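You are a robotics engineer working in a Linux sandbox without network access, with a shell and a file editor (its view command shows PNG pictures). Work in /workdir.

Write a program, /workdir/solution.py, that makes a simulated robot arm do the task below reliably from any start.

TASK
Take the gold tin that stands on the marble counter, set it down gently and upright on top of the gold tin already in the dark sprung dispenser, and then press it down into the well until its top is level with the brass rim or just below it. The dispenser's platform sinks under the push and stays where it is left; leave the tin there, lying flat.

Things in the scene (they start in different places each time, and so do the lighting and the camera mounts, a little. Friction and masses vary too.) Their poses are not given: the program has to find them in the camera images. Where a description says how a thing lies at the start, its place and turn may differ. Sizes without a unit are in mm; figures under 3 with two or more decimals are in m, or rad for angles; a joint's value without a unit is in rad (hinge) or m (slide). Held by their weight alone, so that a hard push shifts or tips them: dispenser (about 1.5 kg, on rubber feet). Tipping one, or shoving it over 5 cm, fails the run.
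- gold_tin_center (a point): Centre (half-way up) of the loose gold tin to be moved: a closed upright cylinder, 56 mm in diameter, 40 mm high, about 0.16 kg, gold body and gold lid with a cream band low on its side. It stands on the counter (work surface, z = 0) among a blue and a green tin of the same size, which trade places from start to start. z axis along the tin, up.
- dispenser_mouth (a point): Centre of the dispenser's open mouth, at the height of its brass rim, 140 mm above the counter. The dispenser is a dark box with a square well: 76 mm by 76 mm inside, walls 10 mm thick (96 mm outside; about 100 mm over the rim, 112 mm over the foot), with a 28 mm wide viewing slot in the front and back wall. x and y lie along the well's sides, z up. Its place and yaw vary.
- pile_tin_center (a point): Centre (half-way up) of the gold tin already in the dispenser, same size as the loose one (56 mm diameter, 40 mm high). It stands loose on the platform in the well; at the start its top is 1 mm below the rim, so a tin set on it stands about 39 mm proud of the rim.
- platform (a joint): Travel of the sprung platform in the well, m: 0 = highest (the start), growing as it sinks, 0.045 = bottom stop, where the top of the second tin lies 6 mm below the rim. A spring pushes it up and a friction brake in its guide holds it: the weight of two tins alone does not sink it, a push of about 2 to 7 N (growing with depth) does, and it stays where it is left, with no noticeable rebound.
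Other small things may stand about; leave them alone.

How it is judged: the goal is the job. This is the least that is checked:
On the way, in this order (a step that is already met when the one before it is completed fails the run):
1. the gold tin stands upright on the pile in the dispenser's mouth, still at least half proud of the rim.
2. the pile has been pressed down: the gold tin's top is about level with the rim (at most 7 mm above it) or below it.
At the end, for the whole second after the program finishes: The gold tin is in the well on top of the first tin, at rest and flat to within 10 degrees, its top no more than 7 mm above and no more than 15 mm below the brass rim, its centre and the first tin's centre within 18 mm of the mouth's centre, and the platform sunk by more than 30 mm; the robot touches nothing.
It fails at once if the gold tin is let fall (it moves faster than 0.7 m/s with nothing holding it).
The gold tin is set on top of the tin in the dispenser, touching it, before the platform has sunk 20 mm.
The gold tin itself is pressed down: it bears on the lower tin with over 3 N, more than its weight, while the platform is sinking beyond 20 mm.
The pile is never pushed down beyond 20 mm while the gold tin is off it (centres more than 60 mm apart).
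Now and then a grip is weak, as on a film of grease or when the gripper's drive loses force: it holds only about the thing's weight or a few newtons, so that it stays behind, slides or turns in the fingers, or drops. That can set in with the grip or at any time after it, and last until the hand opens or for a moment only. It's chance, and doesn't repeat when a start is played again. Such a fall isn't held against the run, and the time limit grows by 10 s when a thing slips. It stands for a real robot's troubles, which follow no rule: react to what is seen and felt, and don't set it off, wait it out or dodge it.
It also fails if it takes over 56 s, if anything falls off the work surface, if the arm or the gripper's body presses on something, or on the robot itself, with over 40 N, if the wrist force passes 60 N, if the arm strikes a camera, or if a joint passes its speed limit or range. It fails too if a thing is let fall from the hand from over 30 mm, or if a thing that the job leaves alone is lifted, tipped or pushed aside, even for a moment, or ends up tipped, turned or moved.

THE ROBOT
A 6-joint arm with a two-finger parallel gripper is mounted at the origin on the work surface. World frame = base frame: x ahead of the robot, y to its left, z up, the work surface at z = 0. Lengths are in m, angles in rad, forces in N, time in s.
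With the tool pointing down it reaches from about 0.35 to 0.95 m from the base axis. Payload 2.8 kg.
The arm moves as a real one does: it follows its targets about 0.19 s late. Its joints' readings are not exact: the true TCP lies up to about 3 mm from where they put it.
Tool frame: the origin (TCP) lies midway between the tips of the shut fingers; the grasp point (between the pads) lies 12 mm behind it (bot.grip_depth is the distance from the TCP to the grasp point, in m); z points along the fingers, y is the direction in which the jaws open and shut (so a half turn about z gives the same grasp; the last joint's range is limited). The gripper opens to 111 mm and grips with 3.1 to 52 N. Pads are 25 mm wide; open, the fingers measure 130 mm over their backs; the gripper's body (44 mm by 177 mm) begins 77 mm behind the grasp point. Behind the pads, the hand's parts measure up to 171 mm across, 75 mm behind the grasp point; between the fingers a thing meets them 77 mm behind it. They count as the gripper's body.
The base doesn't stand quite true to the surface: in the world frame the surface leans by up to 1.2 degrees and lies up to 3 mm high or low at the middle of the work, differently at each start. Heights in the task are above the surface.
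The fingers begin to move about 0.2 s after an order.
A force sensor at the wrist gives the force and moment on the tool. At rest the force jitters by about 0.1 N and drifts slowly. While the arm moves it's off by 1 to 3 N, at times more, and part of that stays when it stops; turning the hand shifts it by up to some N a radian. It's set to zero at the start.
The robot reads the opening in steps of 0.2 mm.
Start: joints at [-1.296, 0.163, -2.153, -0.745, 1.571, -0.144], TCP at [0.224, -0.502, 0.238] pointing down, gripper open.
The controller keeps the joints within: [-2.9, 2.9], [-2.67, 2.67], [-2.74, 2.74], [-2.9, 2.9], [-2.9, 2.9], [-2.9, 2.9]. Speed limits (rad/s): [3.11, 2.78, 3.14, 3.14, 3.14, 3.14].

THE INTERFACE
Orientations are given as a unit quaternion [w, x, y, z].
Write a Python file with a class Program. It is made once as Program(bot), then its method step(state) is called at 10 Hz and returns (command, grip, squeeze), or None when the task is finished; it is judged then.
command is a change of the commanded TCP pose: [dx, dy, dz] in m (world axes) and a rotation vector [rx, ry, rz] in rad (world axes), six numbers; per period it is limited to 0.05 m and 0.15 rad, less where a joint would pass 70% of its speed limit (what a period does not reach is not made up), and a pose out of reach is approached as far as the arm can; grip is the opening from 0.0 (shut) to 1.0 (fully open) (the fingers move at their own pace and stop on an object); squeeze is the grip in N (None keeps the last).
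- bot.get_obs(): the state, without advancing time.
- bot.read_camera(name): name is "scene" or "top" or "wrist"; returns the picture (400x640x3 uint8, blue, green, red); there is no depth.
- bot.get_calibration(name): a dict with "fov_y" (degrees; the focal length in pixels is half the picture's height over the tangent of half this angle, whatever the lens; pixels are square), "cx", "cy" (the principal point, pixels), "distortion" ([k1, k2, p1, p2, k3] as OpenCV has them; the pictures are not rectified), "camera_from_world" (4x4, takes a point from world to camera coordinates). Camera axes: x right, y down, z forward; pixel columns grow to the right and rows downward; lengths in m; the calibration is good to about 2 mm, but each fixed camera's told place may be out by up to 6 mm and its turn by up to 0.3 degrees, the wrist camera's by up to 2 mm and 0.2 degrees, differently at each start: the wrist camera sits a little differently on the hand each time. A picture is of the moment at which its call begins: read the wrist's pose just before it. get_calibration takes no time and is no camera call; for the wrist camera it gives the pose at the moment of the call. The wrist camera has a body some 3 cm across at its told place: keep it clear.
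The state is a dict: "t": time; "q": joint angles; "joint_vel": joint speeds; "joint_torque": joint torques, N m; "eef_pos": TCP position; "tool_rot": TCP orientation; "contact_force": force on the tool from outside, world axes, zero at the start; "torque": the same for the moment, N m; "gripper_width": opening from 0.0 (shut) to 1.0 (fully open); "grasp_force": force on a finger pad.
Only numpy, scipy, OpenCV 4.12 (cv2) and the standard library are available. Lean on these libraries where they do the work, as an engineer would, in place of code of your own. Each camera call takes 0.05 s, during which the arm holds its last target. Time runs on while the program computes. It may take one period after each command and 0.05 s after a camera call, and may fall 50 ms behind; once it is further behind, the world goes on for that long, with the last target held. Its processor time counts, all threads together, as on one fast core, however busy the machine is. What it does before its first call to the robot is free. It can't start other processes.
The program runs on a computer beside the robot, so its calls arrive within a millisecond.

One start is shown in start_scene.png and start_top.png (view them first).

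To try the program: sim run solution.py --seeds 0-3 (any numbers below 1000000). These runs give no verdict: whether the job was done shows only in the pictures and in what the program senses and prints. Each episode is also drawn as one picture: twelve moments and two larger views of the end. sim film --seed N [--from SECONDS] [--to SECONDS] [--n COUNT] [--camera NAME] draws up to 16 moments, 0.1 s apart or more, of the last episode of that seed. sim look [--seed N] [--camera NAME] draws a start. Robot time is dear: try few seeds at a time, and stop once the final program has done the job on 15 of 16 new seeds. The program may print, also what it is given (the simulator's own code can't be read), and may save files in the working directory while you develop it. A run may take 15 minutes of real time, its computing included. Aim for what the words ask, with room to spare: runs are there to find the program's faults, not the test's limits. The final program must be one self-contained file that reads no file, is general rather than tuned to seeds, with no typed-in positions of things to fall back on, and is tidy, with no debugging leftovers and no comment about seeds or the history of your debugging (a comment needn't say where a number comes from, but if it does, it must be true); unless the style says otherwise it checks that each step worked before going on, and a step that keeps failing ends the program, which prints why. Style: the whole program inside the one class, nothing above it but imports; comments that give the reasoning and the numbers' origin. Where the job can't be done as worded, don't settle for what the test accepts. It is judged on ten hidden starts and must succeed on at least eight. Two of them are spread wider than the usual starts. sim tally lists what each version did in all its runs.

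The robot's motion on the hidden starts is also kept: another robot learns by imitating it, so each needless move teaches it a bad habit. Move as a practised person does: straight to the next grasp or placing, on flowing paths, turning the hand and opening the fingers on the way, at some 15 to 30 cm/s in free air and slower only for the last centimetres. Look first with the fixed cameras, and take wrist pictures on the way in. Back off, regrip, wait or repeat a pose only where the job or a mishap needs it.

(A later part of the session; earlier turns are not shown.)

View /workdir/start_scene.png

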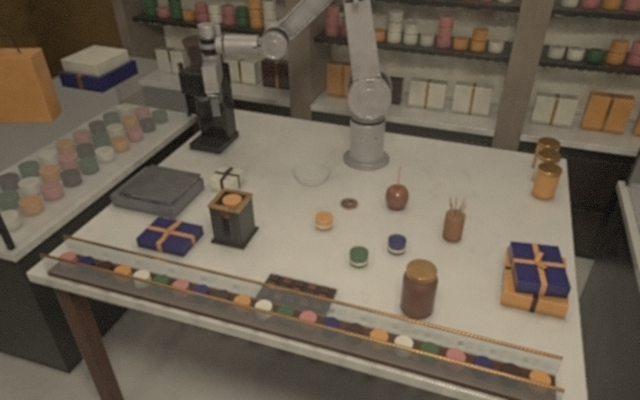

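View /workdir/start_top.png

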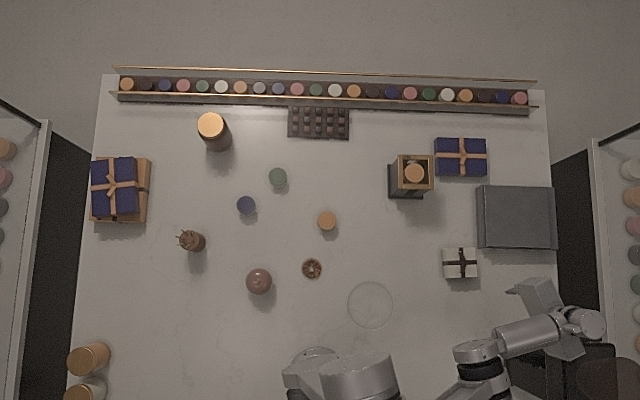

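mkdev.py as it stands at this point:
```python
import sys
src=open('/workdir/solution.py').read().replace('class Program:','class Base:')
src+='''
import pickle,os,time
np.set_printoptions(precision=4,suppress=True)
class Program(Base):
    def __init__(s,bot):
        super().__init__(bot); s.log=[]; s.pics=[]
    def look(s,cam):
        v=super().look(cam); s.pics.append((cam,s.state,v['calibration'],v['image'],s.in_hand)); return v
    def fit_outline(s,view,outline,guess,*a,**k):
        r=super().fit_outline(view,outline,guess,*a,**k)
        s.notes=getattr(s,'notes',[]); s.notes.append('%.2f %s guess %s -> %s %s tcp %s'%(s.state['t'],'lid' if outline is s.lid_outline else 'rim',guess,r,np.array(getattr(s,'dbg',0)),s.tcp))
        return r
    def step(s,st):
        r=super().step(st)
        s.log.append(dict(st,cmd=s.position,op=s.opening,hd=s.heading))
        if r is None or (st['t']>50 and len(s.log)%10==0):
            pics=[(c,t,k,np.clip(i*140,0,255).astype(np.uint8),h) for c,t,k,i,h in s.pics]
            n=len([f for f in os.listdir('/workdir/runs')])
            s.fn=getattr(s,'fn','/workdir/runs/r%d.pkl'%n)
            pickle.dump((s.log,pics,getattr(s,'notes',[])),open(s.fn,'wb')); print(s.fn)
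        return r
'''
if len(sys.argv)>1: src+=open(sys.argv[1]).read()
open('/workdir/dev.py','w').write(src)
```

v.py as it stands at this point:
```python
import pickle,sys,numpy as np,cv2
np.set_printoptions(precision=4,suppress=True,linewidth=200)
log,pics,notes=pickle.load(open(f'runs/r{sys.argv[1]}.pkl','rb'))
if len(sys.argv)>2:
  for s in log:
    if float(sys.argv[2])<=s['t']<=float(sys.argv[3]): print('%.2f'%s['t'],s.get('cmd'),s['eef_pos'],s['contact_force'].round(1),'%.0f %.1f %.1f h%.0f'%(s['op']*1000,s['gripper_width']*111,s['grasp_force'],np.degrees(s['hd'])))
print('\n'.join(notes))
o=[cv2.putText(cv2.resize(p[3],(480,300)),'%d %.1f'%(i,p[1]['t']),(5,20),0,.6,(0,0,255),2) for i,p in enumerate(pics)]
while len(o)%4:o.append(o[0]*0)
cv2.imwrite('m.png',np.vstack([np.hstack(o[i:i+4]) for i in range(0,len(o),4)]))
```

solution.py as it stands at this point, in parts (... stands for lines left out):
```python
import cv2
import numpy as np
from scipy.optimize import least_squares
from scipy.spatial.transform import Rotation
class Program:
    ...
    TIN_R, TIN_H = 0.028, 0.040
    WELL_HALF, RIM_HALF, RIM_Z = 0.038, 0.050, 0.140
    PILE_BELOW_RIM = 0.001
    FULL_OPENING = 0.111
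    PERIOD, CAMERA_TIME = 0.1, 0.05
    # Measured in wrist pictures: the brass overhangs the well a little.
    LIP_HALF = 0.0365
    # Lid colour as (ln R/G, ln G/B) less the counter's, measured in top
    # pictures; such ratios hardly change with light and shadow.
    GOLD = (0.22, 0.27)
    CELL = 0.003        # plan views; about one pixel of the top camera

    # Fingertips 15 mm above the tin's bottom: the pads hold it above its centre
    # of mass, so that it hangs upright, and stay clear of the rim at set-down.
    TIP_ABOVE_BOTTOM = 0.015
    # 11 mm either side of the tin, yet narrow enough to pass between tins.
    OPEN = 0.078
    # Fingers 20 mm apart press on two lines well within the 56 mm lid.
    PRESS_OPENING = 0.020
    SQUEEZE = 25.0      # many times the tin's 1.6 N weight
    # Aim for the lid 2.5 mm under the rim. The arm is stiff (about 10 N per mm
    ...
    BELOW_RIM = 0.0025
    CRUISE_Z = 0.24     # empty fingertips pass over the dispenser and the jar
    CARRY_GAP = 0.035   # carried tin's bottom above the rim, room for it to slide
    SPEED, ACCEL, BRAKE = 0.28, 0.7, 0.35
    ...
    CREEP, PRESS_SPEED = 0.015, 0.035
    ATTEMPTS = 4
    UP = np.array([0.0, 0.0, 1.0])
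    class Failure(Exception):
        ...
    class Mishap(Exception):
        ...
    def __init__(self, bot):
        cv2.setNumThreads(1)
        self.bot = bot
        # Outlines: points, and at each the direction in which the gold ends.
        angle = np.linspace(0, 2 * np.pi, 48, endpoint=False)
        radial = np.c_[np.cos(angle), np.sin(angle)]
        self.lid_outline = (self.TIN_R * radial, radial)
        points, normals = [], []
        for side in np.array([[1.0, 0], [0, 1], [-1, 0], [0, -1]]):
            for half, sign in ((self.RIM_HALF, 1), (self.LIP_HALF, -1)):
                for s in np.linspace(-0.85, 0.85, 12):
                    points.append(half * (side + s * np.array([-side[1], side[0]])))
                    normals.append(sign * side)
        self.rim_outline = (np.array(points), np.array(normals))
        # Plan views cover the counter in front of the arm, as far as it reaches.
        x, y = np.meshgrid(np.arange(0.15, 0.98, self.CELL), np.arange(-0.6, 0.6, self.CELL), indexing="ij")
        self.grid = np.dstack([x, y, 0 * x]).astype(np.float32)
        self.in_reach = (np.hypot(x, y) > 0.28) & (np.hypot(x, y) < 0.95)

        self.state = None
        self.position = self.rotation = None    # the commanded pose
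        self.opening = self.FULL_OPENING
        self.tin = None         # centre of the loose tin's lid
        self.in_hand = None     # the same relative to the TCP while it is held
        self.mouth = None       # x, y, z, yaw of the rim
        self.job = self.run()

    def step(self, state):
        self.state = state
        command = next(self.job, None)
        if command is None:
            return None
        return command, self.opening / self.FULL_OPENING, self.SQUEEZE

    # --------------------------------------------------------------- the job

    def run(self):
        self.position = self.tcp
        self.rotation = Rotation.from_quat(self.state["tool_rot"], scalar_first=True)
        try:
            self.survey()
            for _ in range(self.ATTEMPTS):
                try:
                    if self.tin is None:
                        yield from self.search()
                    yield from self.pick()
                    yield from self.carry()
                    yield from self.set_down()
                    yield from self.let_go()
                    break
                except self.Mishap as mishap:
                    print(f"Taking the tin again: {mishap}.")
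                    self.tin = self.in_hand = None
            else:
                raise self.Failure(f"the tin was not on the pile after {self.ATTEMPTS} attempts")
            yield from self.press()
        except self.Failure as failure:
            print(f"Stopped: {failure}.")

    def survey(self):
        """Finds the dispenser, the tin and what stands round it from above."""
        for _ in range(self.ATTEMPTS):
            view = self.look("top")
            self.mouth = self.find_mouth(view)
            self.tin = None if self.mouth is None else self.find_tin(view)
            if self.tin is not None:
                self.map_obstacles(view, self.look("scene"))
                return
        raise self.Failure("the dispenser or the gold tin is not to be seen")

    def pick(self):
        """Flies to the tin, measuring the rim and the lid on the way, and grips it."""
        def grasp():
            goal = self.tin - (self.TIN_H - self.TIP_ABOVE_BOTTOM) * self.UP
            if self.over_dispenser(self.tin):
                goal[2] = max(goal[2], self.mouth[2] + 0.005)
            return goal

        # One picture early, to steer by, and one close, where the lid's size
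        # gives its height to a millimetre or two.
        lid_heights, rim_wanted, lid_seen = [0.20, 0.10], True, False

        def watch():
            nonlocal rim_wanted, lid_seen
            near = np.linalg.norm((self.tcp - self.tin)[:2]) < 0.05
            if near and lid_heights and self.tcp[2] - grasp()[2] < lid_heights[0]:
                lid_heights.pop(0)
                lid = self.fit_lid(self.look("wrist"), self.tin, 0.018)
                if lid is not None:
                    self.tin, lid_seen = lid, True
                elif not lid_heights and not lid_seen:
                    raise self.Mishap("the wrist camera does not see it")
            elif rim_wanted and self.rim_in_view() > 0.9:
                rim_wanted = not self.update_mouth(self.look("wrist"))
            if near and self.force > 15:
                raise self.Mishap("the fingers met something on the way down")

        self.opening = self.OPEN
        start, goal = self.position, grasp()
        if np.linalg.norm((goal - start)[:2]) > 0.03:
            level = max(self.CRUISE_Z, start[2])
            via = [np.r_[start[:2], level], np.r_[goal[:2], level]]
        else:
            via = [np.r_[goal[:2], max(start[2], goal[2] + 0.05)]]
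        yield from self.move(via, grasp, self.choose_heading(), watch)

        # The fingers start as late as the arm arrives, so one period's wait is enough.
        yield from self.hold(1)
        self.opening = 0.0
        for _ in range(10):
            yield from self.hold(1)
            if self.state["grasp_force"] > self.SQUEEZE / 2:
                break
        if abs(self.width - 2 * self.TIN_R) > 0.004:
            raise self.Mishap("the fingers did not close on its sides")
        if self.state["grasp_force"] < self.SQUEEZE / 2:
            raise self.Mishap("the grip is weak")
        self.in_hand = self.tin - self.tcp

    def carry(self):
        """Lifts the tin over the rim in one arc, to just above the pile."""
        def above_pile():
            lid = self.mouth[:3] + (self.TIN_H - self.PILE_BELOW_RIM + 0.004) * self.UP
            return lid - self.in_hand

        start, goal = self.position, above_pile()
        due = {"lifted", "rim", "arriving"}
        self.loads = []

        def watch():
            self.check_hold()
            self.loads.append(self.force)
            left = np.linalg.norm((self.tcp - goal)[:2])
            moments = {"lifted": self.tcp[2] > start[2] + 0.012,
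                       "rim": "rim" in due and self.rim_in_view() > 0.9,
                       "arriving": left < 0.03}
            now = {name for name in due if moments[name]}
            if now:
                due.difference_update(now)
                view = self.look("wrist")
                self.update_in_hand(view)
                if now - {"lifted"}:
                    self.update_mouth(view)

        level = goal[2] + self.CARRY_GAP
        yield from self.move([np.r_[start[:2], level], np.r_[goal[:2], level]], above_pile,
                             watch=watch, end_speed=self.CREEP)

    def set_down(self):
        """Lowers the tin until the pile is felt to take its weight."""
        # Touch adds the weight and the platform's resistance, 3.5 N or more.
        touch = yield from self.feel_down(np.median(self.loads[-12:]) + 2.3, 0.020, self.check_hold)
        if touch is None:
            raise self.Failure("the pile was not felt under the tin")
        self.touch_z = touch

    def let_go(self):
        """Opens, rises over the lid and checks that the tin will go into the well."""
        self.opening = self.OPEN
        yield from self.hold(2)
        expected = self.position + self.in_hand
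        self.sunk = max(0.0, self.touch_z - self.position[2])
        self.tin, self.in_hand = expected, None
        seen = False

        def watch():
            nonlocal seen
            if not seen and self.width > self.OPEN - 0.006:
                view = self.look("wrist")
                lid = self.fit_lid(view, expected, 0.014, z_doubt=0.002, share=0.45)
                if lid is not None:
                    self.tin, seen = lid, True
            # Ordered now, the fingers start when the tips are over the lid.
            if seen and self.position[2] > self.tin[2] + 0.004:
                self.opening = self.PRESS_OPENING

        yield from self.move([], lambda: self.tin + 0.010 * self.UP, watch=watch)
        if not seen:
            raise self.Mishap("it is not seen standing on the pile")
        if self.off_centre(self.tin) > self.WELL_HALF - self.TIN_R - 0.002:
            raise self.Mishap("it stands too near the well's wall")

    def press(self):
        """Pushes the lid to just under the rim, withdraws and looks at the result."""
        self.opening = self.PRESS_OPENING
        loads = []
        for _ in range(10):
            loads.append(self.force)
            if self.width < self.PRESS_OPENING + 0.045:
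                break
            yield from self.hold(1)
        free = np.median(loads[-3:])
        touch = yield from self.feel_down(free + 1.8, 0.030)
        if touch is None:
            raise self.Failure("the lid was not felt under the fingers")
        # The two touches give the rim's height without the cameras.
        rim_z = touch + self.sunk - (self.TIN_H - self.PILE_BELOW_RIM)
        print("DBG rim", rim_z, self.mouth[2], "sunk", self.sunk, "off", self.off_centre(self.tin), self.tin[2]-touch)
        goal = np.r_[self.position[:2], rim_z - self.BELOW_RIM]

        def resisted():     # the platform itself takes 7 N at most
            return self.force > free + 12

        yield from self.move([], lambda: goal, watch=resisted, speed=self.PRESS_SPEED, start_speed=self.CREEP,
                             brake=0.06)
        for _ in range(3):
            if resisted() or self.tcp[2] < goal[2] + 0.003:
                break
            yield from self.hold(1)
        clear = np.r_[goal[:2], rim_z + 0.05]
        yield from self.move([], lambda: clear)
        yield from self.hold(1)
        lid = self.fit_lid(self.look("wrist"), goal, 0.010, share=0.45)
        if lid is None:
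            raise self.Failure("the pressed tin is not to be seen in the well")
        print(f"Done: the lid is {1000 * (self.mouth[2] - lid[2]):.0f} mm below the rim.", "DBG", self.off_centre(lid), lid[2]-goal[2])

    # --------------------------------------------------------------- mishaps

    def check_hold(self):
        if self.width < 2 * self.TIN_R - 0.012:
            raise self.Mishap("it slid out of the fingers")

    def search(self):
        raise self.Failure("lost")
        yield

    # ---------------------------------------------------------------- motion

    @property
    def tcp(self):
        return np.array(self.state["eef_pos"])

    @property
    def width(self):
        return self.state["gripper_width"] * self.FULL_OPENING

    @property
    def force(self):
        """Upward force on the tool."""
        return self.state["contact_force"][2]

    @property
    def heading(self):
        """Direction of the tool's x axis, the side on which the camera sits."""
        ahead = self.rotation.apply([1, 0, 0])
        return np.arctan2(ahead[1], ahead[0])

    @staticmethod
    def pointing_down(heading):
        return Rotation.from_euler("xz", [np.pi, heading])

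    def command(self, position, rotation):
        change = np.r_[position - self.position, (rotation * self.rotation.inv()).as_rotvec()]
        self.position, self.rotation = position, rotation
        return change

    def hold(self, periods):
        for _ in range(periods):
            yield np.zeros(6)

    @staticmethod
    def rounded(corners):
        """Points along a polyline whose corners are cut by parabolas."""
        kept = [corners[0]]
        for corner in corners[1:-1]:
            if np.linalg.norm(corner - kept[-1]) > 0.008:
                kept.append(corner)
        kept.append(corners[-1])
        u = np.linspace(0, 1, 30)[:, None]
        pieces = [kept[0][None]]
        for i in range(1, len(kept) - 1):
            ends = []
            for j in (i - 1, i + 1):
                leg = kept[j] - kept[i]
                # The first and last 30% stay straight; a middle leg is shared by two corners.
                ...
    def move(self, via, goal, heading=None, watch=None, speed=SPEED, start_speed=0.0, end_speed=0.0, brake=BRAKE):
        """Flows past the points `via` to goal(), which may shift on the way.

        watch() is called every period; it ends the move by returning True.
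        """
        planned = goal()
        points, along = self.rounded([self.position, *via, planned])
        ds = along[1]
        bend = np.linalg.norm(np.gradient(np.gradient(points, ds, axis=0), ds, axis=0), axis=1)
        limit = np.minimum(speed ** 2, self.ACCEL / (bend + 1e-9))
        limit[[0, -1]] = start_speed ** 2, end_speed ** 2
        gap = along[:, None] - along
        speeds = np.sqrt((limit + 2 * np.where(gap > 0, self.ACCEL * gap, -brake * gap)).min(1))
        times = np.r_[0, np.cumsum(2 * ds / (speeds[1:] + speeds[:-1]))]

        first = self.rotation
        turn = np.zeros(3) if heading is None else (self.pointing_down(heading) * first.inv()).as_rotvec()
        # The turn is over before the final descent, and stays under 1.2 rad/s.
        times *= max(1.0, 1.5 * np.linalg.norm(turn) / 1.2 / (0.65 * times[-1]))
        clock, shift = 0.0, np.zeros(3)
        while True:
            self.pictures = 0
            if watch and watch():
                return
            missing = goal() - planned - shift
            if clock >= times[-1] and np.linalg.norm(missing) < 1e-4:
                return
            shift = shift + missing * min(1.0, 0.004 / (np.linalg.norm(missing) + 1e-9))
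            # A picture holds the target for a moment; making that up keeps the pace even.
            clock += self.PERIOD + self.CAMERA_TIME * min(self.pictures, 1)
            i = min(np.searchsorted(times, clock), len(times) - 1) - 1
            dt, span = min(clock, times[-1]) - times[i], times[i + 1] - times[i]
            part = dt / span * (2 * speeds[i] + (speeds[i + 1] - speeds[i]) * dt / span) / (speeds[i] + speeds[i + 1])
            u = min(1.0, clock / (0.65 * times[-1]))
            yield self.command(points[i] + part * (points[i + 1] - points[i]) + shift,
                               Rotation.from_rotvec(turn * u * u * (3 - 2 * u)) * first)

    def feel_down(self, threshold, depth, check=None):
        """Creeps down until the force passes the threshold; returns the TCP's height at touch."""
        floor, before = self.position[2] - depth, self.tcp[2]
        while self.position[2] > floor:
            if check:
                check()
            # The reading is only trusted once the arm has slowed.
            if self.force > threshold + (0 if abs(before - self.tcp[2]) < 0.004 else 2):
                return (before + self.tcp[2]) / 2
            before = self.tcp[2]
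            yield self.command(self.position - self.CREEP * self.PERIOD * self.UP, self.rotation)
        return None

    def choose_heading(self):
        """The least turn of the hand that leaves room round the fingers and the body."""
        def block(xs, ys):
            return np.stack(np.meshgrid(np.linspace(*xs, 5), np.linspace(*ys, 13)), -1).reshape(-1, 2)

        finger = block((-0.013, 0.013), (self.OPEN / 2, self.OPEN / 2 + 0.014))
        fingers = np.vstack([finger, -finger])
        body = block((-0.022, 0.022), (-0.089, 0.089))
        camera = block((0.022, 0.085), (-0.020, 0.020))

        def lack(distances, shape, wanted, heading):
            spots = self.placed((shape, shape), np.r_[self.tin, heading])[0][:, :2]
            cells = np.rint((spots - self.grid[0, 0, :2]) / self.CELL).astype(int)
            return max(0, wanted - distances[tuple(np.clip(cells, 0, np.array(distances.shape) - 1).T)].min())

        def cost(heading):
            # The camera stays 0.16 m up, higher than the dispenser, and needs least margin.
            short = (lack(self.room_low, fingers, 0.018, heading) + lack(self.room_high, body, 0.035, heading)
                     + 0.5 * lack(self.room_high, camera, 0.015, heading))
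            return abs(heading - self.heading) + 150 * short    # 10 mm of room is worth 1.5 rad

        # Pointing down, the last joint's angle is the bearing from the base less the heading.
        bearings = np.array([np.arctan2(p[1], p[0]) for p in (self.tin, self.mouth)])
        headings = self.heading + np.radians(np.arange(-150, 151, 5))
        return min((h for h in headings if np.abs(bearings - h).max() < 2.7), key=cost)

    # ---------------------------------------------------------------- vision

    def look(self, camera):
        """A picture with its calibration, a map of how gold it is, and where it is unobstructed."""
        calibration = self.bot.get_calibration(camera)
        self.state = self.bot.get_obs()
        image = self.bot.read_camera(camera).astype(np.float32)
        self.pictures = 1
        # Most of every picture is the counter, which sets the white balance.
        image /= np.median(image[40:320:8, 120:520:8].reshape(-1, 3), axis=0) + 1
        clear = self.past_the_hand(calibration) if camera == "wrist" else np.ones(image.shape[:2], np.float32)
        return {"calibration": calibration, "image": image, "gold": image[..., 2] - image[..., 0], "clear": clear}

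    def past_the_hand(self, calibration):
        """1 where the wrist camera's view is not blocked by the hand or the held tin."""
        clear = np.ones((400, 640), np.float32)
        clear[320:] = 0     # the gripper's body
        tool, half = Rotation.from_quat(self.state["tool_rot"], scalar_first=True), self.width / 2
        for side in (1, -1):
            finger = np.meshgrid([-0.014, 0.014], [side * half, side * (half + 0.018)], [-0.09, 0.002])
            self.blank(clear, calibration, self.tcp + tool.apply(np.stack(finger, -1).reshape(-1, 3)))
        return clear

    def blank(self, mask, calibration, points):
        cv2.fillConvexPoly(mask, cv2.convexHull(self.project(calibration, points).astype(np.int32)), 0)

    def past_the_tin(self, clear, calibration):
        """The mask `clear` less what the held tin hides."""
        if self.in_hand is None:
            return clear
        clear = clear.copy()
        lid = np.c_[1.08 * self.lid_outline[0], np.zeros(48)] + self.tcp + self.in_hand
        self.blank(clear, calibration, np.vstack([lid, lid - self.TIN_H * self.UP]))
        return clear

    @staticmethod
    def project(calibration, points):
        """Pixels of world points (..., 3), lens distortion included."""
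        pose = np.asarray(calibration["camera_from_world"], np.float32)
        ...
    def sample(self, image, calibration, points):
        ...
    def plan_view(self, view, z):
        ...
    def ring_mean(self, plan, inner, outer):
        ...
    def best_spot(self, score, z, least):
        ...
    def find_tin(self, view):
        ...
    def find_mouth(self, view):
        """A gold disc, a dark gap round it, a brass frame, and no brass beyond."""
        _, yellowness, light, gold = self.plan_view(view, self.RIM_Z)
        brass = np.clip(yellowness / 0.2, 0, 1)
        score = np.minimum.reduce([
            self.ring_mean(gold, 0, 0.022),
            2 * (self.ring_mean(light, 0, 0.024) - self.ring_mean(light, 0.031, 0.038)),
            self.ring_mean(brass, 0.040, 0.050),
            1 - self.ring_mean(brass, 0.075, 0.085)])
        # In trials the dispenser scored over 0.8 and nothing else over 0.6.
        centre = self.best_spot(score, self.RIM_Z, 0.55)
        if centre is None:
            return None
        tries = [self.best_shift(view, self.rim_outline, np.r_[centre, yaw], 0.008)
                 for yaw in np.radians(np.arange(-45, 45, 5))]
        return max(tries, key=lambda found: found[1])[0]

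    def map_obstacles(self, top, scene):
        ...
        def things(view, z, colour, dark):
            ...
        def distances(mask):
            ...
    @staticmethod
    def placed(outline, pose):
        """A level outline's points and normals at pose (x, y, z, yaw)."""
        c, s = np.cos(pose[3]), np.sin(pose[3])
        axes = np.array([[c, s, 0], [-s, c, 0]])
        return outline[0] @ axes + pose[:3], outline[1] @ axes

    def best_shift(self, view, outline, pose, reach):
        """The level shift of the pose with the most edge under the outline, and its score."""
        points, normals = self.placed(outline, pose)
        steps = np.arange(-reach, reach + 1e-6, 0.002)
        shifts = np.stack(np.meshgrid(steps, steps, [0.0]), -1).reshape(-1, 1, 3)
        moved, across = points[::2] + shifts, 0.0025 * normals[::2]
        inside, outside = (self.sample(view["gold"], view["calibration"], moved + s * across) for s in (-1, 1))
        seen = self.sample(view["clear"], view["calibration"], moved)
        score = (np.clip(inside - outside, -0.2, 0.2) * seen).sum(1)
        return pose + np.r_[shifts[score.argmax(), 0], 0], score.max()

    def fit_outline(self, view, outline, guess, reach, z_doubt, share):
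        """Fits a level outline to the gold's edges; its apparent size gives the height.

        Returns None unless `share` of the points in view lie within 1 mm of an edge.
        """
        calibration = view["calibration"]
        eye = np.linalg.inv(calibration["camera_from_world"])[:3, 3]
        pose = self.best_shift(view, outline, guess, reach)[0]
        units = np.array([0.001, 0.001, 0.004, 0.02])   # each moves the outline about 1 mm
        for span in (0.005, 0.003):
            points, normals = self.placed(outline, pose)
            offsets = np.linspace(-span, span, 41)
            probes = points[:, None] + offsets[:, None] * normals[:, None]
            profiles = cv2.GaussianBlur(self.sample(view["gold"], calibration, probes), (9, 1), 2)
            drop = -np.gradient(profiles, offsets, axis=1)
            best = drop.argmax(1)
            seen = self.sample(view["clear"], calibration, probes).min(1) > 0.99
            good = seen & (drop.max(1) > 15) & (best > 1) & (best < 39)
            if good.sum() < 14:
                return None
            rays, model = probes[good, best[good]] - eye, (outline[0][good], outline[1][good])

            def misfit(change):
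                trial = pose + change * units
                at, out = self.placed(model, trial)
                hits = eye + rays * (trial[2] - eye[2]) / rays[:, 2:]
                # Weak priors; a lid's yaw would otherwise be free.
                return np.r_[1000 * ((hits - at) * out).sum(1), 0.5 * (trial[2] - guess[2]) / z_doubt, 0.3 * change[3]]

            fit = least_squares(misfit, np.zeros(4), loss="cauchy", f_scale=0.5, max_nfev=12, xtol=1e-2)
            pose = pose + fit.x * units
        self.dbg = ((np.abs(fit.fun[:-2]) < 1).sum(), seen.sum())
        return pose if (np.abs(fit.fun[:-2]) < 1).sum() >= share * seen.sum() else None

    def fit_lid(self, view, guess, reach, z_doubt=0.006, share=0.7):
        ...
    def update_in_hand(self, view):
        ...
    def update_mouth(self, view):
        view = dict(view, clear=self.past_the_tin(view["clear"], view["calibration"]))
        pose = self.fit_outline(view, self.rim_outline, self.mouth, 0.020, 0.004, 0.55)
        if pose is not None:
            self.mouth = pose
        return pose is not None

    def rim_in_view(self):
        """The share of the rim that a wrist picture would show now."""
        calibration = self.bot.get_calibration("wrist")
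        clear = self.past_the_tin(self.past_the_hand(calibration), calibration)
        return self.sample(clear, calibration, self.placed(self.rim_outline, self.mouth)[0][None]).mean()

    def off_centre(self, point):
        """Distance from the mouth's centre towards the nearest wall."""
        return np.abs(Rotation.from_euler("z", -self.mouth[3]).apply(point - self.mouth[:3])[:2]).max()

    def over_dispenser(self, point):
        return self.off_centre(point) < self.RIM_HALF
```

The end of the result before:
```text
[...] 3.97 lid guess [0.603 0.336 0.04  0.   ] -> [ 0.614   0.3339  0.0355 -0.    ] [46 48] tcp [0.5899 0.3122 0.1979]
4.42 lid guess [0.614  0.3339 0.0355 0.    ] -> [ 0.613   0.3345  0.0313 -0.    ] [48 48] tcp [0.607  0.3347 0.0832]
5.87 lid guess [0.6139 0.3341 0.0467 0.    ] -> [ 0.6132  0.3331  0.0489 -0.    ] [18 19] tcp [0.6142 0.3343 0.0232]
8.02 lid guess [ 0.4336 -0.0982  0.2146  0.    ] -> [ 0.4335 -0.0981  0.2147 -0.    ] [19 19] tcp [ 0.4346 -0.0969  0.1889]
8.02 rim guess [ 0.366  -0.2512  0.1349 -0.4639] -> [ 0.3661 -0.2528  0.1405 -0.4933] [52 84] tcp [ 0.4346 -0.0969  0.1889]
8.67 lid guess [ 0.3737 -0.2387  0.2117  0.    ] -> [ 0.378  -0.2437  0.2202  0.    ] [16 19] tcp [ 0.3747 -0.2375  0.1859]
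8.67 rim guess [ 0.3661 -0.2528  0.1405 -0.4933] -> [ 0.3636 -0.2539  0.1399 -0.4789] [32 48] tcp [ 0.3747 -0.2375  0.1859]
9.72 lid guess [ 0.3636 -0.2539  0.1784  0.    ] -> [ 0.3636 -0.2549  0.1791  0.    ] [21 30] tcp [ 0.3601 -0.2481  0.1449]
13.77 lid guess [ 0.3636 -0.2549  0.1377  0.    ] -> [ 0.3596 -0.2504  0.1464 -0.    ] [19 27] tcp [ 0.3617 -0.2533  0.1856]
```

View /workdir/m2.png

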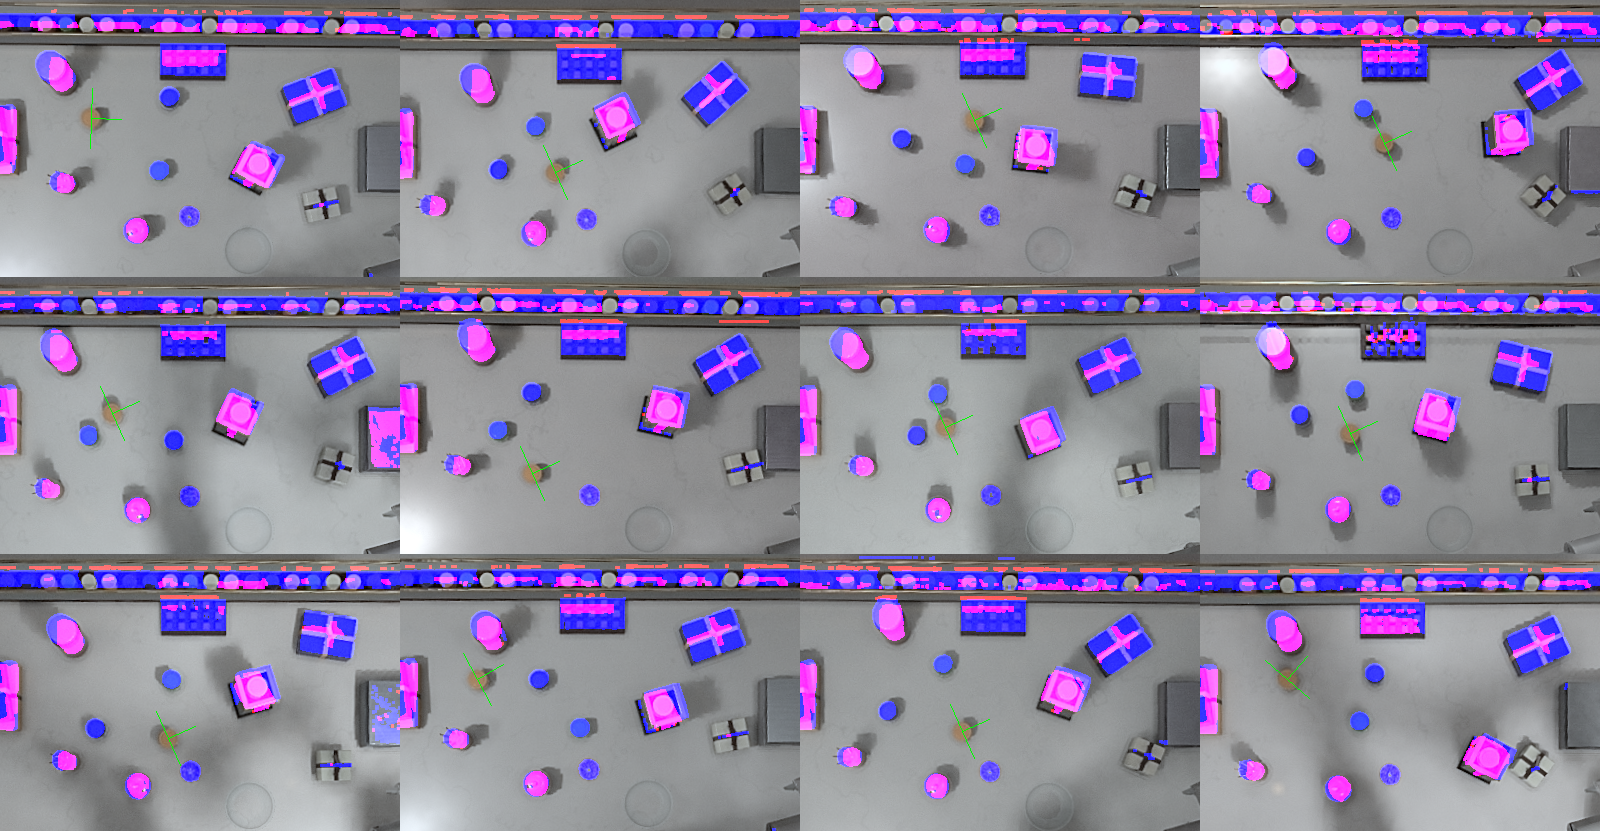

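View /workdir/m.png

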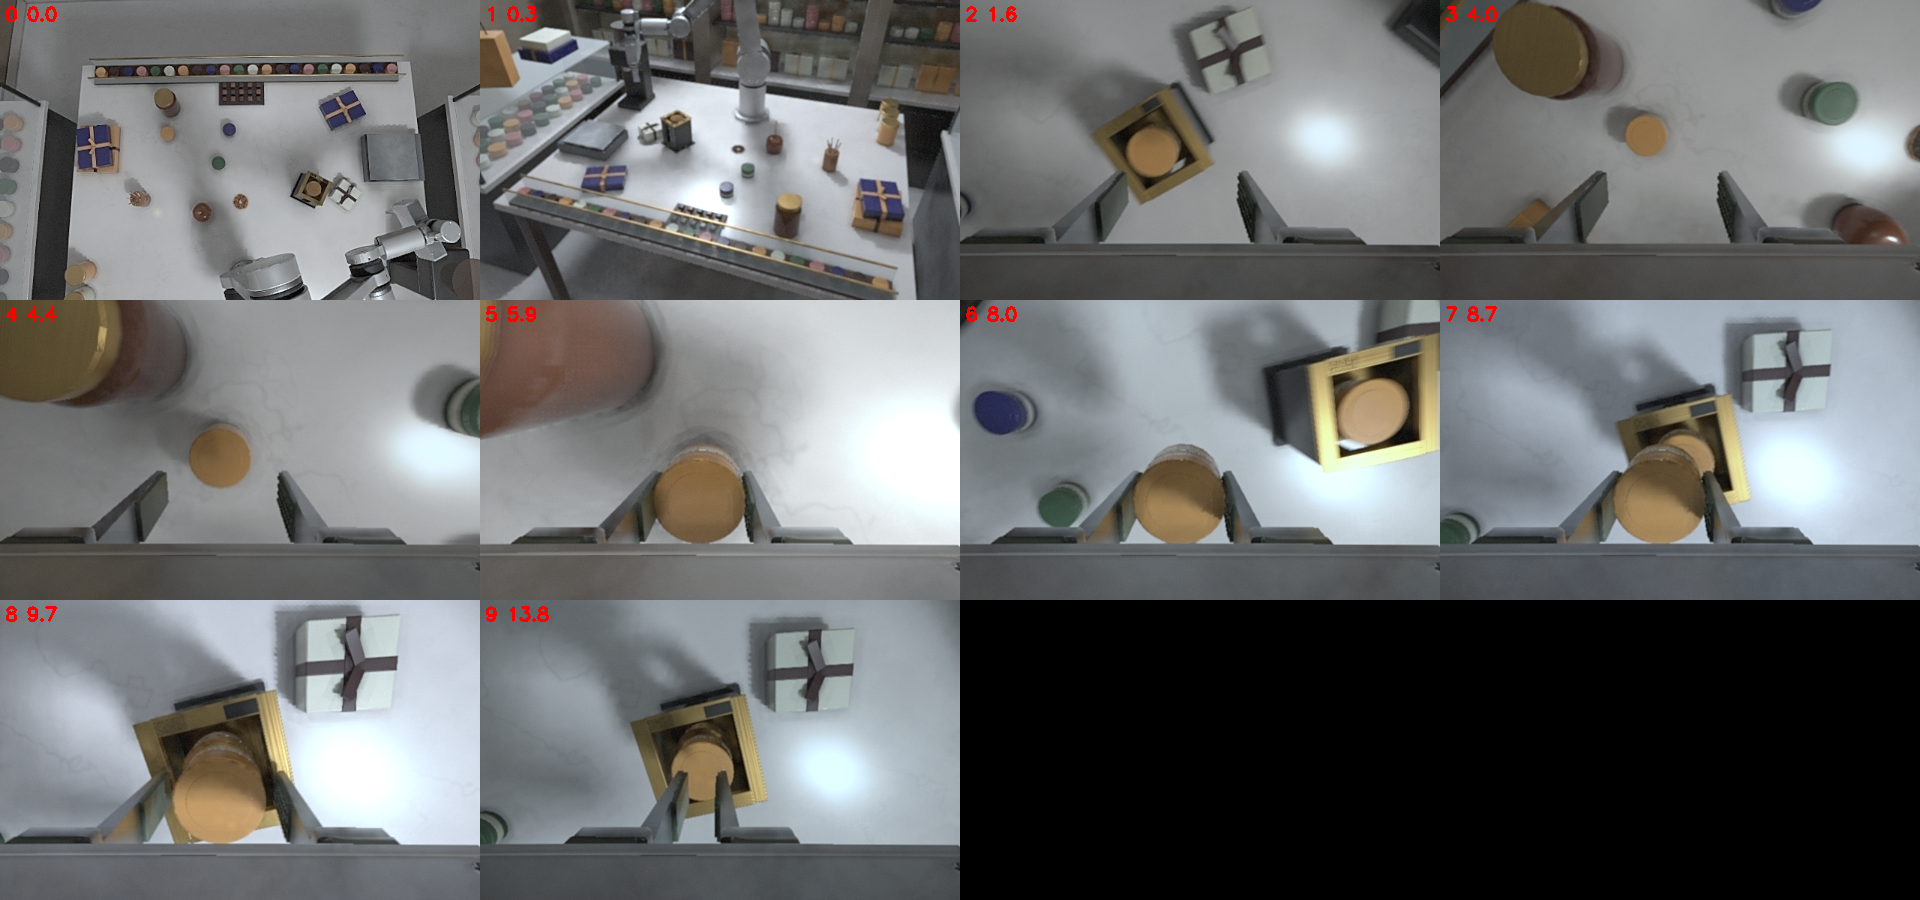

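```bash
cd /workdir; python3 - <<'E'
s=open('solution.py').read()
a=s.index('    # --------------------------------------------------------------- the job');b=s.index('    # ---------------------------------------------------------------- motion')
s=s[:a]+'''    # --------------------------------------------------------------- the job

    def run(self):
        self.position = self.home = self.tcp
        self.rotation = Rotation.from_quat(self.state["tool_rot"], scalar_first=True)
        try:
            self.survey()
            for _ in range(self.ATTEMPTS):
                try:
                    if self.lost:
                        yield from self.search()
                    yield from self.reach()
                    yield from self.grip()
                    yield from self.carry()
                    yield from self.set_down()
                    yield from self.let_go()
                    yield from self.press()
                    return
                except self.Mishap as mishap:
                    print(f"Taking the tin again: {mishap}.")
                    self.lost, self.in_hand = True, None
            raise self.Failure(f"the tin was not in the well after {self.ATTEMPTS} attempts")
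        except self.Failure as failure:
            print(f"Stopped: {failure}.")

    def survey(self):
        """Finds the dispenser, the tin and what stands round it with the fixed cameras."""
        for _ in range(self.ATTEMPTS):
            top = self.look("top")
            self.mouth, self.tin = self.find_mouth(top), self.find_tin(top)
            if self.mouth is not None and self.tin is not None:
                self.map_obstacles(top, self.look("scene"))
                return
        raise self.Failure("the dispenser or the gold tin is not to be seen")

    def grasp_point(self):
        goal = self.tin - (self.TIN_H - self.TIP_ABOVE_BOTTOM) * self.UP
        if self.over_dispenser(self.tin):
            goal[2] = max(goal[2], self.mouth[2] + 0.006)
        return goal

    def reach(self):
        """Flies to the tin with open fingers, measuring the rim and the lid on the way."""
        due, lid_seen = {"rim", "steer", "close"}, False

        def watch():
            nonlocal lid_seen
            away, above = np.linalg.norm((self.tcp - self.tin)[:2]), self.tcp[2] - self.tin[2]
            # One picture of the lid early, to steer by, and one close, where its
            # size gives its height to about 3 mm.
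            close = "close" in due and away < 0.03 and above < 0.10
            if close or ("steer" in due and away < 0.09 and self.in_view(self.lid_outline, np.r_[self.tin, 0]) == 1):
                due.difference_update({"steer", "close"} if close else {"steer"})
                lid = self.fit_lid(self.look("wrist"), self.tin, 0.018)
                if lid is not None:
                    self.tin, lid_seen = lid, True
                elif close and not lid_seen:
                    raise self.Mishap("the wrist camera does not see it")
            elif "rim" in due and self.in_view(self.rim_outline, self.mouth) > 0.9:
                due.remove("rim")
                self.update_mouth(self.look("wrist"))
            if away < 0.05 and self.force > 15:
                raise self.Mishap("the hand met something on the way down")

        self.opening = self.OPEN
        start, goal, heading = self.position, self.grasp_point(), self.choose_heading()
        if np.linalg.norm((goal - start)[:2]) > 0.03 or abs(heading - self.heading) > 0.2:
            level = max(self.CRUISE_Z, start[2])
            via = [np.r_[start[:2], level], np.r_[goal[:2], level]]
        else:
            via = [np.r_[goal[:2], max(start[2], self.tin[2] + 0.02)]]
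        yield from self.move(via, self.grasp_point, heading, watch)

    def grip(self):
        """Closes on the tin; a grip that feels weak is opened and taken afresh."""
        # The fingers start as late as the arm arrives, so a period's wait is enough.
        yield from self.hold(1)
        for _ in range(self.ATTEMPTS):
            self.opening = 0.0
            yield from self.hold(10, until=lambda: self.state["grasp_force"] > self.SQUEEZE / 2)
            if abs(self.width - 2 * self.TIN_R) > 0.004:
                raise self.Mishap("the fingers did not close on its sides")
            if self.state["grasp_force"] > self.SQUEEZE / 2:
                # Closing centres the tin between the jaws.
                offset, jaws = self.tin - self.tcp, self.rotation.apply([0, 1, 0])
                self.in_hand = offset - (offset @ jaws) * jaws
                return
            print("The grip feels weak; gripping again.")
            self.opening = self.OPEN
            yield from self.hold(6, until=lambda: self.width > 2 * self.TIN_R + 0.004)
        raise self.Failure("the gripper keeps losing its force")

    def carry(self):
        """Lifts the tin over the rim in one arc, to just above the pile."""
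        def above_pile():
            lid = self.mouth[:3] + (self.TIN_H - self.PILE_BELOW_RIM - self.sunk + 0.005) * self.UP
            return lid - self.in_hand

        start, goal = self.position, above_pile()
        due = {"lifted", "nearing", "arriving"}
        self.loads = []

        def watch():
            self.check_hold()
            left = np.linalg.norm((self.tcp - goal)[:2])
            moments = {"lifted": self.tcp[2] > start[2] + 0.010, "nearing": left < 0.12, "arriving": left < 0.04}
            now = {name for name in due if moments[name]}
            if now:
                due.difference_update(now)
                view = self.look("wrist")
                if "arriving" in due:   # later, brass behind the lid blurs its edge
                    self.update_in_hand(view)
                if now != {"lifted"}:
                    self.update_mouth(view)
            # A tin that has slid down in the fingers meets the pile early.
            if left < 0.01 and self.loads and self.force > np.median(self.loads[-12:]) + 4:
                return True
            self.loads.append(self.force)

        level = goal[2] + self.CARRY_GAP
        yield from self.move([np.r_[start[:2], level], np.r_[goal[:2], level]], above_pile,
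                             watch=watch, end_speed=self.CREEP)

    def set_down(self):
        """Lowers the tin until the pile is felt to take its weight."""
        hanging = np.median(self.loads[-12:])

        def touching():
            # Touch adds the weight and the platform's resistance, 3.5 N or more.
            self.check_hold()
            return self.force > hanging + 2.3

        touch = yield from self.feel_down(touching, self.CREEP)
        if touch is None:
            raise self.Failure("the pile was not felt under the tin")
        self.opening = self.OPEN
        yield from self.hold(2)
        # The arm comes to rest 1 mm above its target when lowering.
        self.sunk += max(0.0, touch - self.position[2] - 0.001)
        self.tin, self.in_hand = self.position + self.in_hand, None

    def let_go(self):
        """Rises over the lid, narrows the fingers and checks that the tin will go into the well."""
        over_lid = np.r_[self.position[:2], self.tin[2] + 0.009]

        def watch():
            # Ordered now, the fingers start when their tips are above the lid.
            if self.position[2] > self.tin[2]:
                self.opening = self.PRESS_OPENING

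        yield from self.move([], lambda: over_lid, watch=watch)
        yield from self.hold(1)
        lid = self.fit_lid(self.look("wrist"), self.tin, 0.014, z_doubt=0.001, share=0.45)
        if lid is None:
            raise self.Mishap("it is not seen standing on the pile")
        self.tin = lid
        if self.off_centre(lid) > self.WELL_HALF - self.TIN_R - 0.002:
            raise self.Mishap("it stands too near the well's wall")

    def press(self):
        """Pushes the lid to just under the rim and withdraws."""
        if np.linalg.norm((self.tin - self.position)[:2]) > 0.005:
            over_lid = np.r_[self.tin[:2], self.position[2]]
            yield from self.move([], lambda: over_lid)
        free = self.force
        # The pads feel the lid without the wrist sensor's noise.
        touch = yield from self.feel_down(lambda: self.state["grasp_force"] > 0.6 or self.force > free + 3.5, 0.02)
        if touch is None:
            raise self.Mishap("its lid was not felt under the fingers")
        # The two touches give the rim's height without the cameras.
        rim_z = touch + self.sunk - (self.TIN_H - self.PILE_BELOW_RIM)
        print("DBG rim %.4f %.4f sunk %.4f off %.4f lid-touch %.4f" % (rim_z, self.mouth[2], self.sunk, self.off_centre(self.tin), self.tin[2]-touch))
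        goal = np.r_[self.position[:2], rim_z - self.BELOW_RIM - 0.001]

        def resisted():     # the platform itself takes 7 N at most
            return self.force > free + 12

        yield from self.move([], lambda: goal, watch=resisted, speed=self.PRESS_SPEED, start_speed=0.02, brake=0.06)
        if not resisted():
            yield from self.hold(1)
        lowest, clear = self.tcp[2], np.r_[goal[:2], rim_z + 0.05]

        def watch():
            nonlocal lowest
            lowest = min(lowest, self.tcp[2])

        yield from self.move([], lambda: clear, watch=watch)
        self.tin = np.r_[self.tin[:2], lowest]
        self.sunk += touch - lowest
        if lowest > rim_z + 0.002:
            raise self.Mishap("it jammed above the rim")
        if self.fit_lid(self.look("wrist"), self.tin, 0.010, z_doubt=0.001, share=0.4) is None:
            raise self.Failure("the pressed tin is not seen lying flat in the well")
        print(f"Done: the lid is {1000 * (rim_z - lowest):.1f} mm below the rim.")

    # --------------------------------------------------------------- mishaps

    def check_hold(self):
        if self.width < 2 * self.TIN_R - 0.012:
            raise self.Mishap("it slid out of the fingers")

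    def search(self):
        """Finds the tin at rest: from here, from higher up, or with the arm out of the way."""
        self.opening = self.OPEN
        yield from self.hold(8, until=lambda: self.width > self.OPEN - 0.004)
        here = self.position
        raised = np.r_[here[:2], max(here[2], self.tin[2] + 0.04)]
        high = np.r_[here[:2], self.CRUISE_Z + 0.06]
        for station in (raised, high, self.home):
            if np.linalg.norm(station - self.position) > 0.005:
                yield from self.move([], lambda: station)
                yield from self.hold(2)
            before = self.locate()
            for _ in range(10):
                if before is None:
                    break
                yield from self.hold(1)
                now = self.locate()
                if now is not None and np.linalg.norm((now - before)[:2]) < 0.004:
                    self.tin, self.lost = now, False
                    return
                before = now
        raise self.Failure("the tin is not to be seen standing upright")

    def locate(self):
        wrist = self.look("wrist")
        on_pile = self.mouth[:3] + (self.TIN_H - self.PILE_BELOW_RIM - self.sunk) * self.UP
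        lid = self.fit_lid(wrist, on_pile, 0.026, z_doubt=0.003, share=0.5)
        if lid is not None and lid[2] > self.mouth[2] + 0.012:
            return lid
        spot = self.find_tin(wrist)
        if spot is not None:
            return self.fit_lid(wrist, spot, 0.010)
        return self.find_tin(self.look("top"))

'''+s[b:]
s=s.replace('''    def hold(self, periods):
        for _ in range(periods):
            yield np.zeros(6)
''','''    def hold(self, periods, until=lambda: False):
        for _ in range(periods):
            yield np.zeros(6)
            if until():
                return
''')
a=s.index('    def feel_down');b=s.index('    def choose_heading')
s=s[:a]+'''    def feel_down(self, touching, speed):
        """Creeps down 25 mm at most; returns the TCP's height at touch, or None."""
        floor, before = self.position[2] - 0.025, self.tcp[2]
        while self.position[2] > floor:
            if touching():
                return (before + self.tcp[2]) / 2
            before = self.tcp[2]
            yield self.command(self.position - speed * self.PERIOD * self.UP, self.rotation)
        return None

'''+s[b:]
a=s.index('    def look(');b=s.index('    @staticmethod\n    def project')
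s=s[:a]+'''    def look(self, camera):
        """A picture with its calibration and a map of how gold it is."""
        self.state = self.bot.get_obs()
        calibration = self.bot.get_calibration(camera)
        image = self.bot.read_camera(camera).astype(np.float32)
        self.pictured = True
        # Most of every picture is the counter, which sets the white balance.
        image /= np.median(image[40:320:8, 120:520:8].reshape(-1, 3), axis=0) + 1
        return {"calibration": calibration, "image": image, "gold": image[..., 2] - image[..., 0]}

    def unobstructed(self, calibration, z):
        """1 where the wrist camera sees height z past the hand and the held tin."""
        clear = np.ones((400, 640), np.float32)
        clear[320:] = 0     # the gripper's body, as seen in the pictures
        tool, half = Rotation.from_quat(self.state["tool_rot"], scalar_first=True), self.width / 2
        tips = np.clip(self.tcp[2] - z, -0.08, 0.002)
        solids = [self.tcp + tool.apply(np.stack(np.meshgrid(
            [-0.014, 0.014], [side * half, side * (half + 0.018)], [-0.09, tips]), -1).reshape(-1, 3))
            for side in (1, -1)]
        if self.in_hand is not None and z < self.tcp[2] - 0.005:
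            lid = np.c_[1.08 * self.lid_outline[0], np.zeros(48)] + self.tcp + self.in_hand
            solids.append(np.vstack([lid, lid - self.TIN_H * self.UP]))
        for solid in solids:
            cv2.fillConvexPoly(clear, cv2.convexHull(self.project(calibration, solid).astype(np.int32)), 0)
        return clear

    def in_view(self, outline, pose):
        """The share of an outline that a wrist picture would show now."""
        calibration = self.bot.get_calibration("wrist")
        return self.sample(self.unobstructed(calibration, pose[2]), calibration, self.placed(outline, pose)[0][None]).mean()

'''+s[b:]
a=s.index('    def rim_in_view');b=s.index('    def off_centre')
s=s[:a]+s[b:]
s=s.replace('''        view = dict(view, clear=self.past_the_tin(view["clear"], view["calibration"]))
''','').replace('''            self.mouth = pose
        return pose is not None
''','''            self.mouth = pose
''')
s=s.replace('self.pictures = 0','self.pictured = False').replace('min(self.pictures, 1)','self.pictured')
s=s.replace('def best_shift(self, view, outline, pose, reach):','def best_shift(self, view, clear, outline, pose, reach):').replace('self.sample(view["clear"], view["calibration"], moved)','self.sample(clear, view["calibration"], moved)')
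s=s.replace('tries = [self.best_shift(view, self.rim_outline','tries = [self.best_shift(view, np.ones_like(view["gold"]), self.rim_outline')
s=s.replace('        pose = self.best_shift(view, outline, guess, reach)[0]','        clear = self.unobstructed(calibration, guess[2])\n        pose = self.best_shift(view, clear, outline, guess, reach)[0]').replace('self.sample(view["clear"], calibration, probes)','self.sample(clear, calibration, probes)')
s=s.replace('        self.job = self.run()','        self.sunk = 0.0         # the platform\'s travel so far\n        self.lost = False\n        self.job = self.run()')
s=s.replace('Fingertips 15 mm','Fingertips 17 mm').replace('TIP_ABOVE_BOTTOM = 0.015','TIP_ABOVE_BOTTOM = 0.017')
open('solution.py','w').write(s)
E
python3 mkdev.py; sim run dev.py --seeds 0-3; for i in 1 2 3 4; do python3 v.py $i; echo; done
```

```text
seed 0: ran (14.15 s, 0.15 s of it while the program computed)
  peaks (forces smoothed over 0.04 s; joint_speed as a share of its limit): {'wrist_N': 4.9, 'joint_speed': 0.3}
  printed:
    DBG rim 0.1400 0.1397 sunk 0.0039 off 0.0014 lid-touch 0.0010
    Done: the lid is 2.8 mm below the rim.
    /workdir/runs/r2.pkl
seed 1: ran (12.48 s, 0.13 s of it while the program computed)
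  peaks (forces smoothed over 0.04 s; joint_speed as a share of its limit): {'wrist_N': 5.78, 'joint_speed': 0.4}
  printed:
    DBG rim 0.1404 0.1388 sunk 0.0050 off 0.0054 lid-touch 0.0131
    Done: the lid is 3.0 mm below the rim.
    /workdir/runs/r1.pkl
seed 2: ran (12.54 s, 0.14 s of it while the program computed)
  peaks (forces smoothed over 0.04 s; joint_speed as a share of its limit): {'wrist_N': 5.44, 'joint_speed': 0.28}
  printed:
    DBG rim 0.1364 0.1411 sunk 0.0033 off 0.0028 lid-touch 0.0127
    Done: the lid is 2.9 mm below the rim.
    /workdir/runs/r3.pkl
seed 3: ran (13.36 s, 0.41 s of it while the program computed)
  peaks (forces smoothed over 0.04 s; joint_speed as a share of its limit): {'wrist_N': 5.05, 'joint_speed': 0.32}
  printed:
    DBG rim 0.1374 0.1382 sunk 0.0040 off 0.0055 lid-touch 0.0046
    Done: the lid is 2.7 mm below the rim.
    /workdir/runs/r1.pkl
seed 0 drawn, picture: /workdir/pics/film_19_0.png
seed 1 drawn, picture: /workdir/pics/film_19_1.png
seed 2 drawn, picture: /workdir/pics/film_19_2.png
seed 3 drawn, picture: /workdir/pics/film_19_3.png
4 run
2.73 lid guess [0.462 0.132 0.04  0.   ] -> [ 0.4662  0.1183  0.0423 -0.    ] [43 48] tcp [0.4294 0.0517 0.2349]
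3.28 lid guess [0.4662 0.1183 0.0423 0.    ] -> [0.4662 0.1199 0.0412 0.    ] [48 48] tcp [0.4676 0.1185 0.1344]
4.93 lid guess [0.468  0.1201 0.057  0.    ] -> [0.4681 0.1203 0.057  0.    ] [25 26] tcp [0.4682 0.1196 0.0353]
5.78 lid guess [0.5322 0.0497 0.2218 0.    ] -> [ 0.532   0.0499  0.2214 -0.    ] [26 26] tcp [0.5323 0.0491 0.2001]
5.78 rim guess [ 0.605  -0.045   0.14    0.4363] -> [ 0.6079 -0.0556  0.1413  0.4419] [44 54] tcp [0.5323 0.0491 0.2001]
6.13 rim guess [ 0.6079 -0.0556  0.1413  0.4419] -> [ 0.6092 -0.0572  0.1388  0.4456] [55 74] tcp [ 0.5854 -0.0172  0.1972]
8.08 lid guess [ 0.6092 -0.0572  0.1723  0.    ] -> [ 0.6093 -0.0632  0.1876  0.    ] [19 35] tcp [ 0.6095 -0.0585  0.1816]
11.13 lid guess [ 0.6093 -0.0632  0.1374  0.    ] -> [ 0.6075 -0.0594  0.1452 -0.    ] [21 25] tcp [ 0.6077 -0.0633  0.1827]

2.05 rim guess [ 0.466  -0.166   0.14   -0.5236] -> [ 0.4615 -0.1701  0.1427 -0.4874] [61 95] tcp [ 0.3978 -0.1454  0.2423]
3.60 lid guess [0.624 0.324 0.04  0.   ] -> [0.6174 0.3161 0.054  0.    ] [44 48] tcp [0.5853 0.2443 0.2396]
4.15 lid guess [0.6174 0.3161 0.054  0.    ] -> [0.6184 0.3207 0.0471 0.    ] [48 48] tcp [0.6183 0.3161 0.1452]
5.80 lid guess [0.6186 0.3204 0.0621 0.    ] -> [ 0.617   0.3213  0.0606 -0.    ] [28 28] tcp [0.6186 0.3203 0.0403]
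7.75 lid guess [ 0.4952 -0.0728  0.2233  0.    ] -> [ 0.4947 -0.0729  0.2244 -0.    ] [27 27] tcp [ 0.4969 -0.0738  0.2031]
7.75 rim guess [ 0.4615 -0.1701  0.1427 -0.4874] -> [ 0.4631 -0.1667  0.141  -0.4907] [55 82] tcp [ 0.4969 -0.0738  0.2031]
8.10 rim guess [ 0.4631 -0.1667  0.141  -0.4907] -> [ 0.4629 -0.1692  0.1397 -0.4907] [41 65] tcp [ 0.4774 -0.1423  0.198 ]
9.85 lid guess [ 0.4629 -0.1692  0.1762  0.    ] -> [ 0.4642 -0.1697  0.1761  0.    ] [23 43] tcp [ 0.4647 -0.1703  0.1847]
12.80 lid guess [ 0.4642 -0.1697  0.1372  0.    ] -> [ 0.4603 -0.1703  0.1463  0.    ] [25 27] tcp [ 0.4622 -0.1689  0.1807]

2.34 rim guess [ 0.522  -0.103   0.14   -0.0873] -> None [49 95] tcp [ 0.4939 -0.1044  0.2429]
2.89 lid guess [0.618 0.075 0.04  0.   ] -> [0.6084 0.0678 0.0467 0.    ] [44 48] tcp [0.5778 0.0202 0.2302]
3.34 lid guess [0.6084 0.0678 0.0467 0.    ] -> [ 0.6086  0.0699  0.042  -0.    ] [48 48] tcp [0.6127 0.0682 0.1455]
4.99 lid guess [0.6095 0.07   0.0576 0.    ] -> [0.6077 0.0702 0.0561 0.    ] [25 27] tcp [0.6094 0.0702 0.0359]
5.84 lid guess [ 0.5724 -0.0116  0.2214  0.    ] -> [ 0.5717 -0.012   0.2222  0.    ] [23 27] tcp [ 0.574  -0.0116  0.2013]
5.84 rim guess [ 0.522  -0.103   0.14   -0.0873] -> None [46 96] tcp [ 0.574  -0.0116  0.2013]
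6.19 rim guess [ 0.522  -0.103   0.14   -0.0873] -> [ 0.5145 -0.1059  0.1411 -0.1231] [46 56] tcp [ 0.539  -0.0778  0.1929]
8.24 lid guess [ 0.5145 -0.1059  0.1731  0.    ] -> [ 0.5166 -0.109   0.1848 -0.    ] [20 41] tcp [ 0.5168 -0.1059  0.1825]
11.19 lid guess [ 0.5166 -0.109   0.1335  0.    ] -> [ 0.5123 -0.106   0.1354  0.    ] [17 28] tcp [ 0.5139 -0.1048  0.177 ]


Traceback (most recent call last):
  File "/workdir/v.py", line 3, in <module>
    log,pics,notes=pickle.load(open(f'runs/r{sys.argv[1]}.pkl','rb'))
                               ~~~~^^^^^^^^^^^^^^^^^^^^^^^^^^^^^^^^^
FileNotFoundError: [Errno 2] No such file or directory: 'runs/r4.pkl'
```

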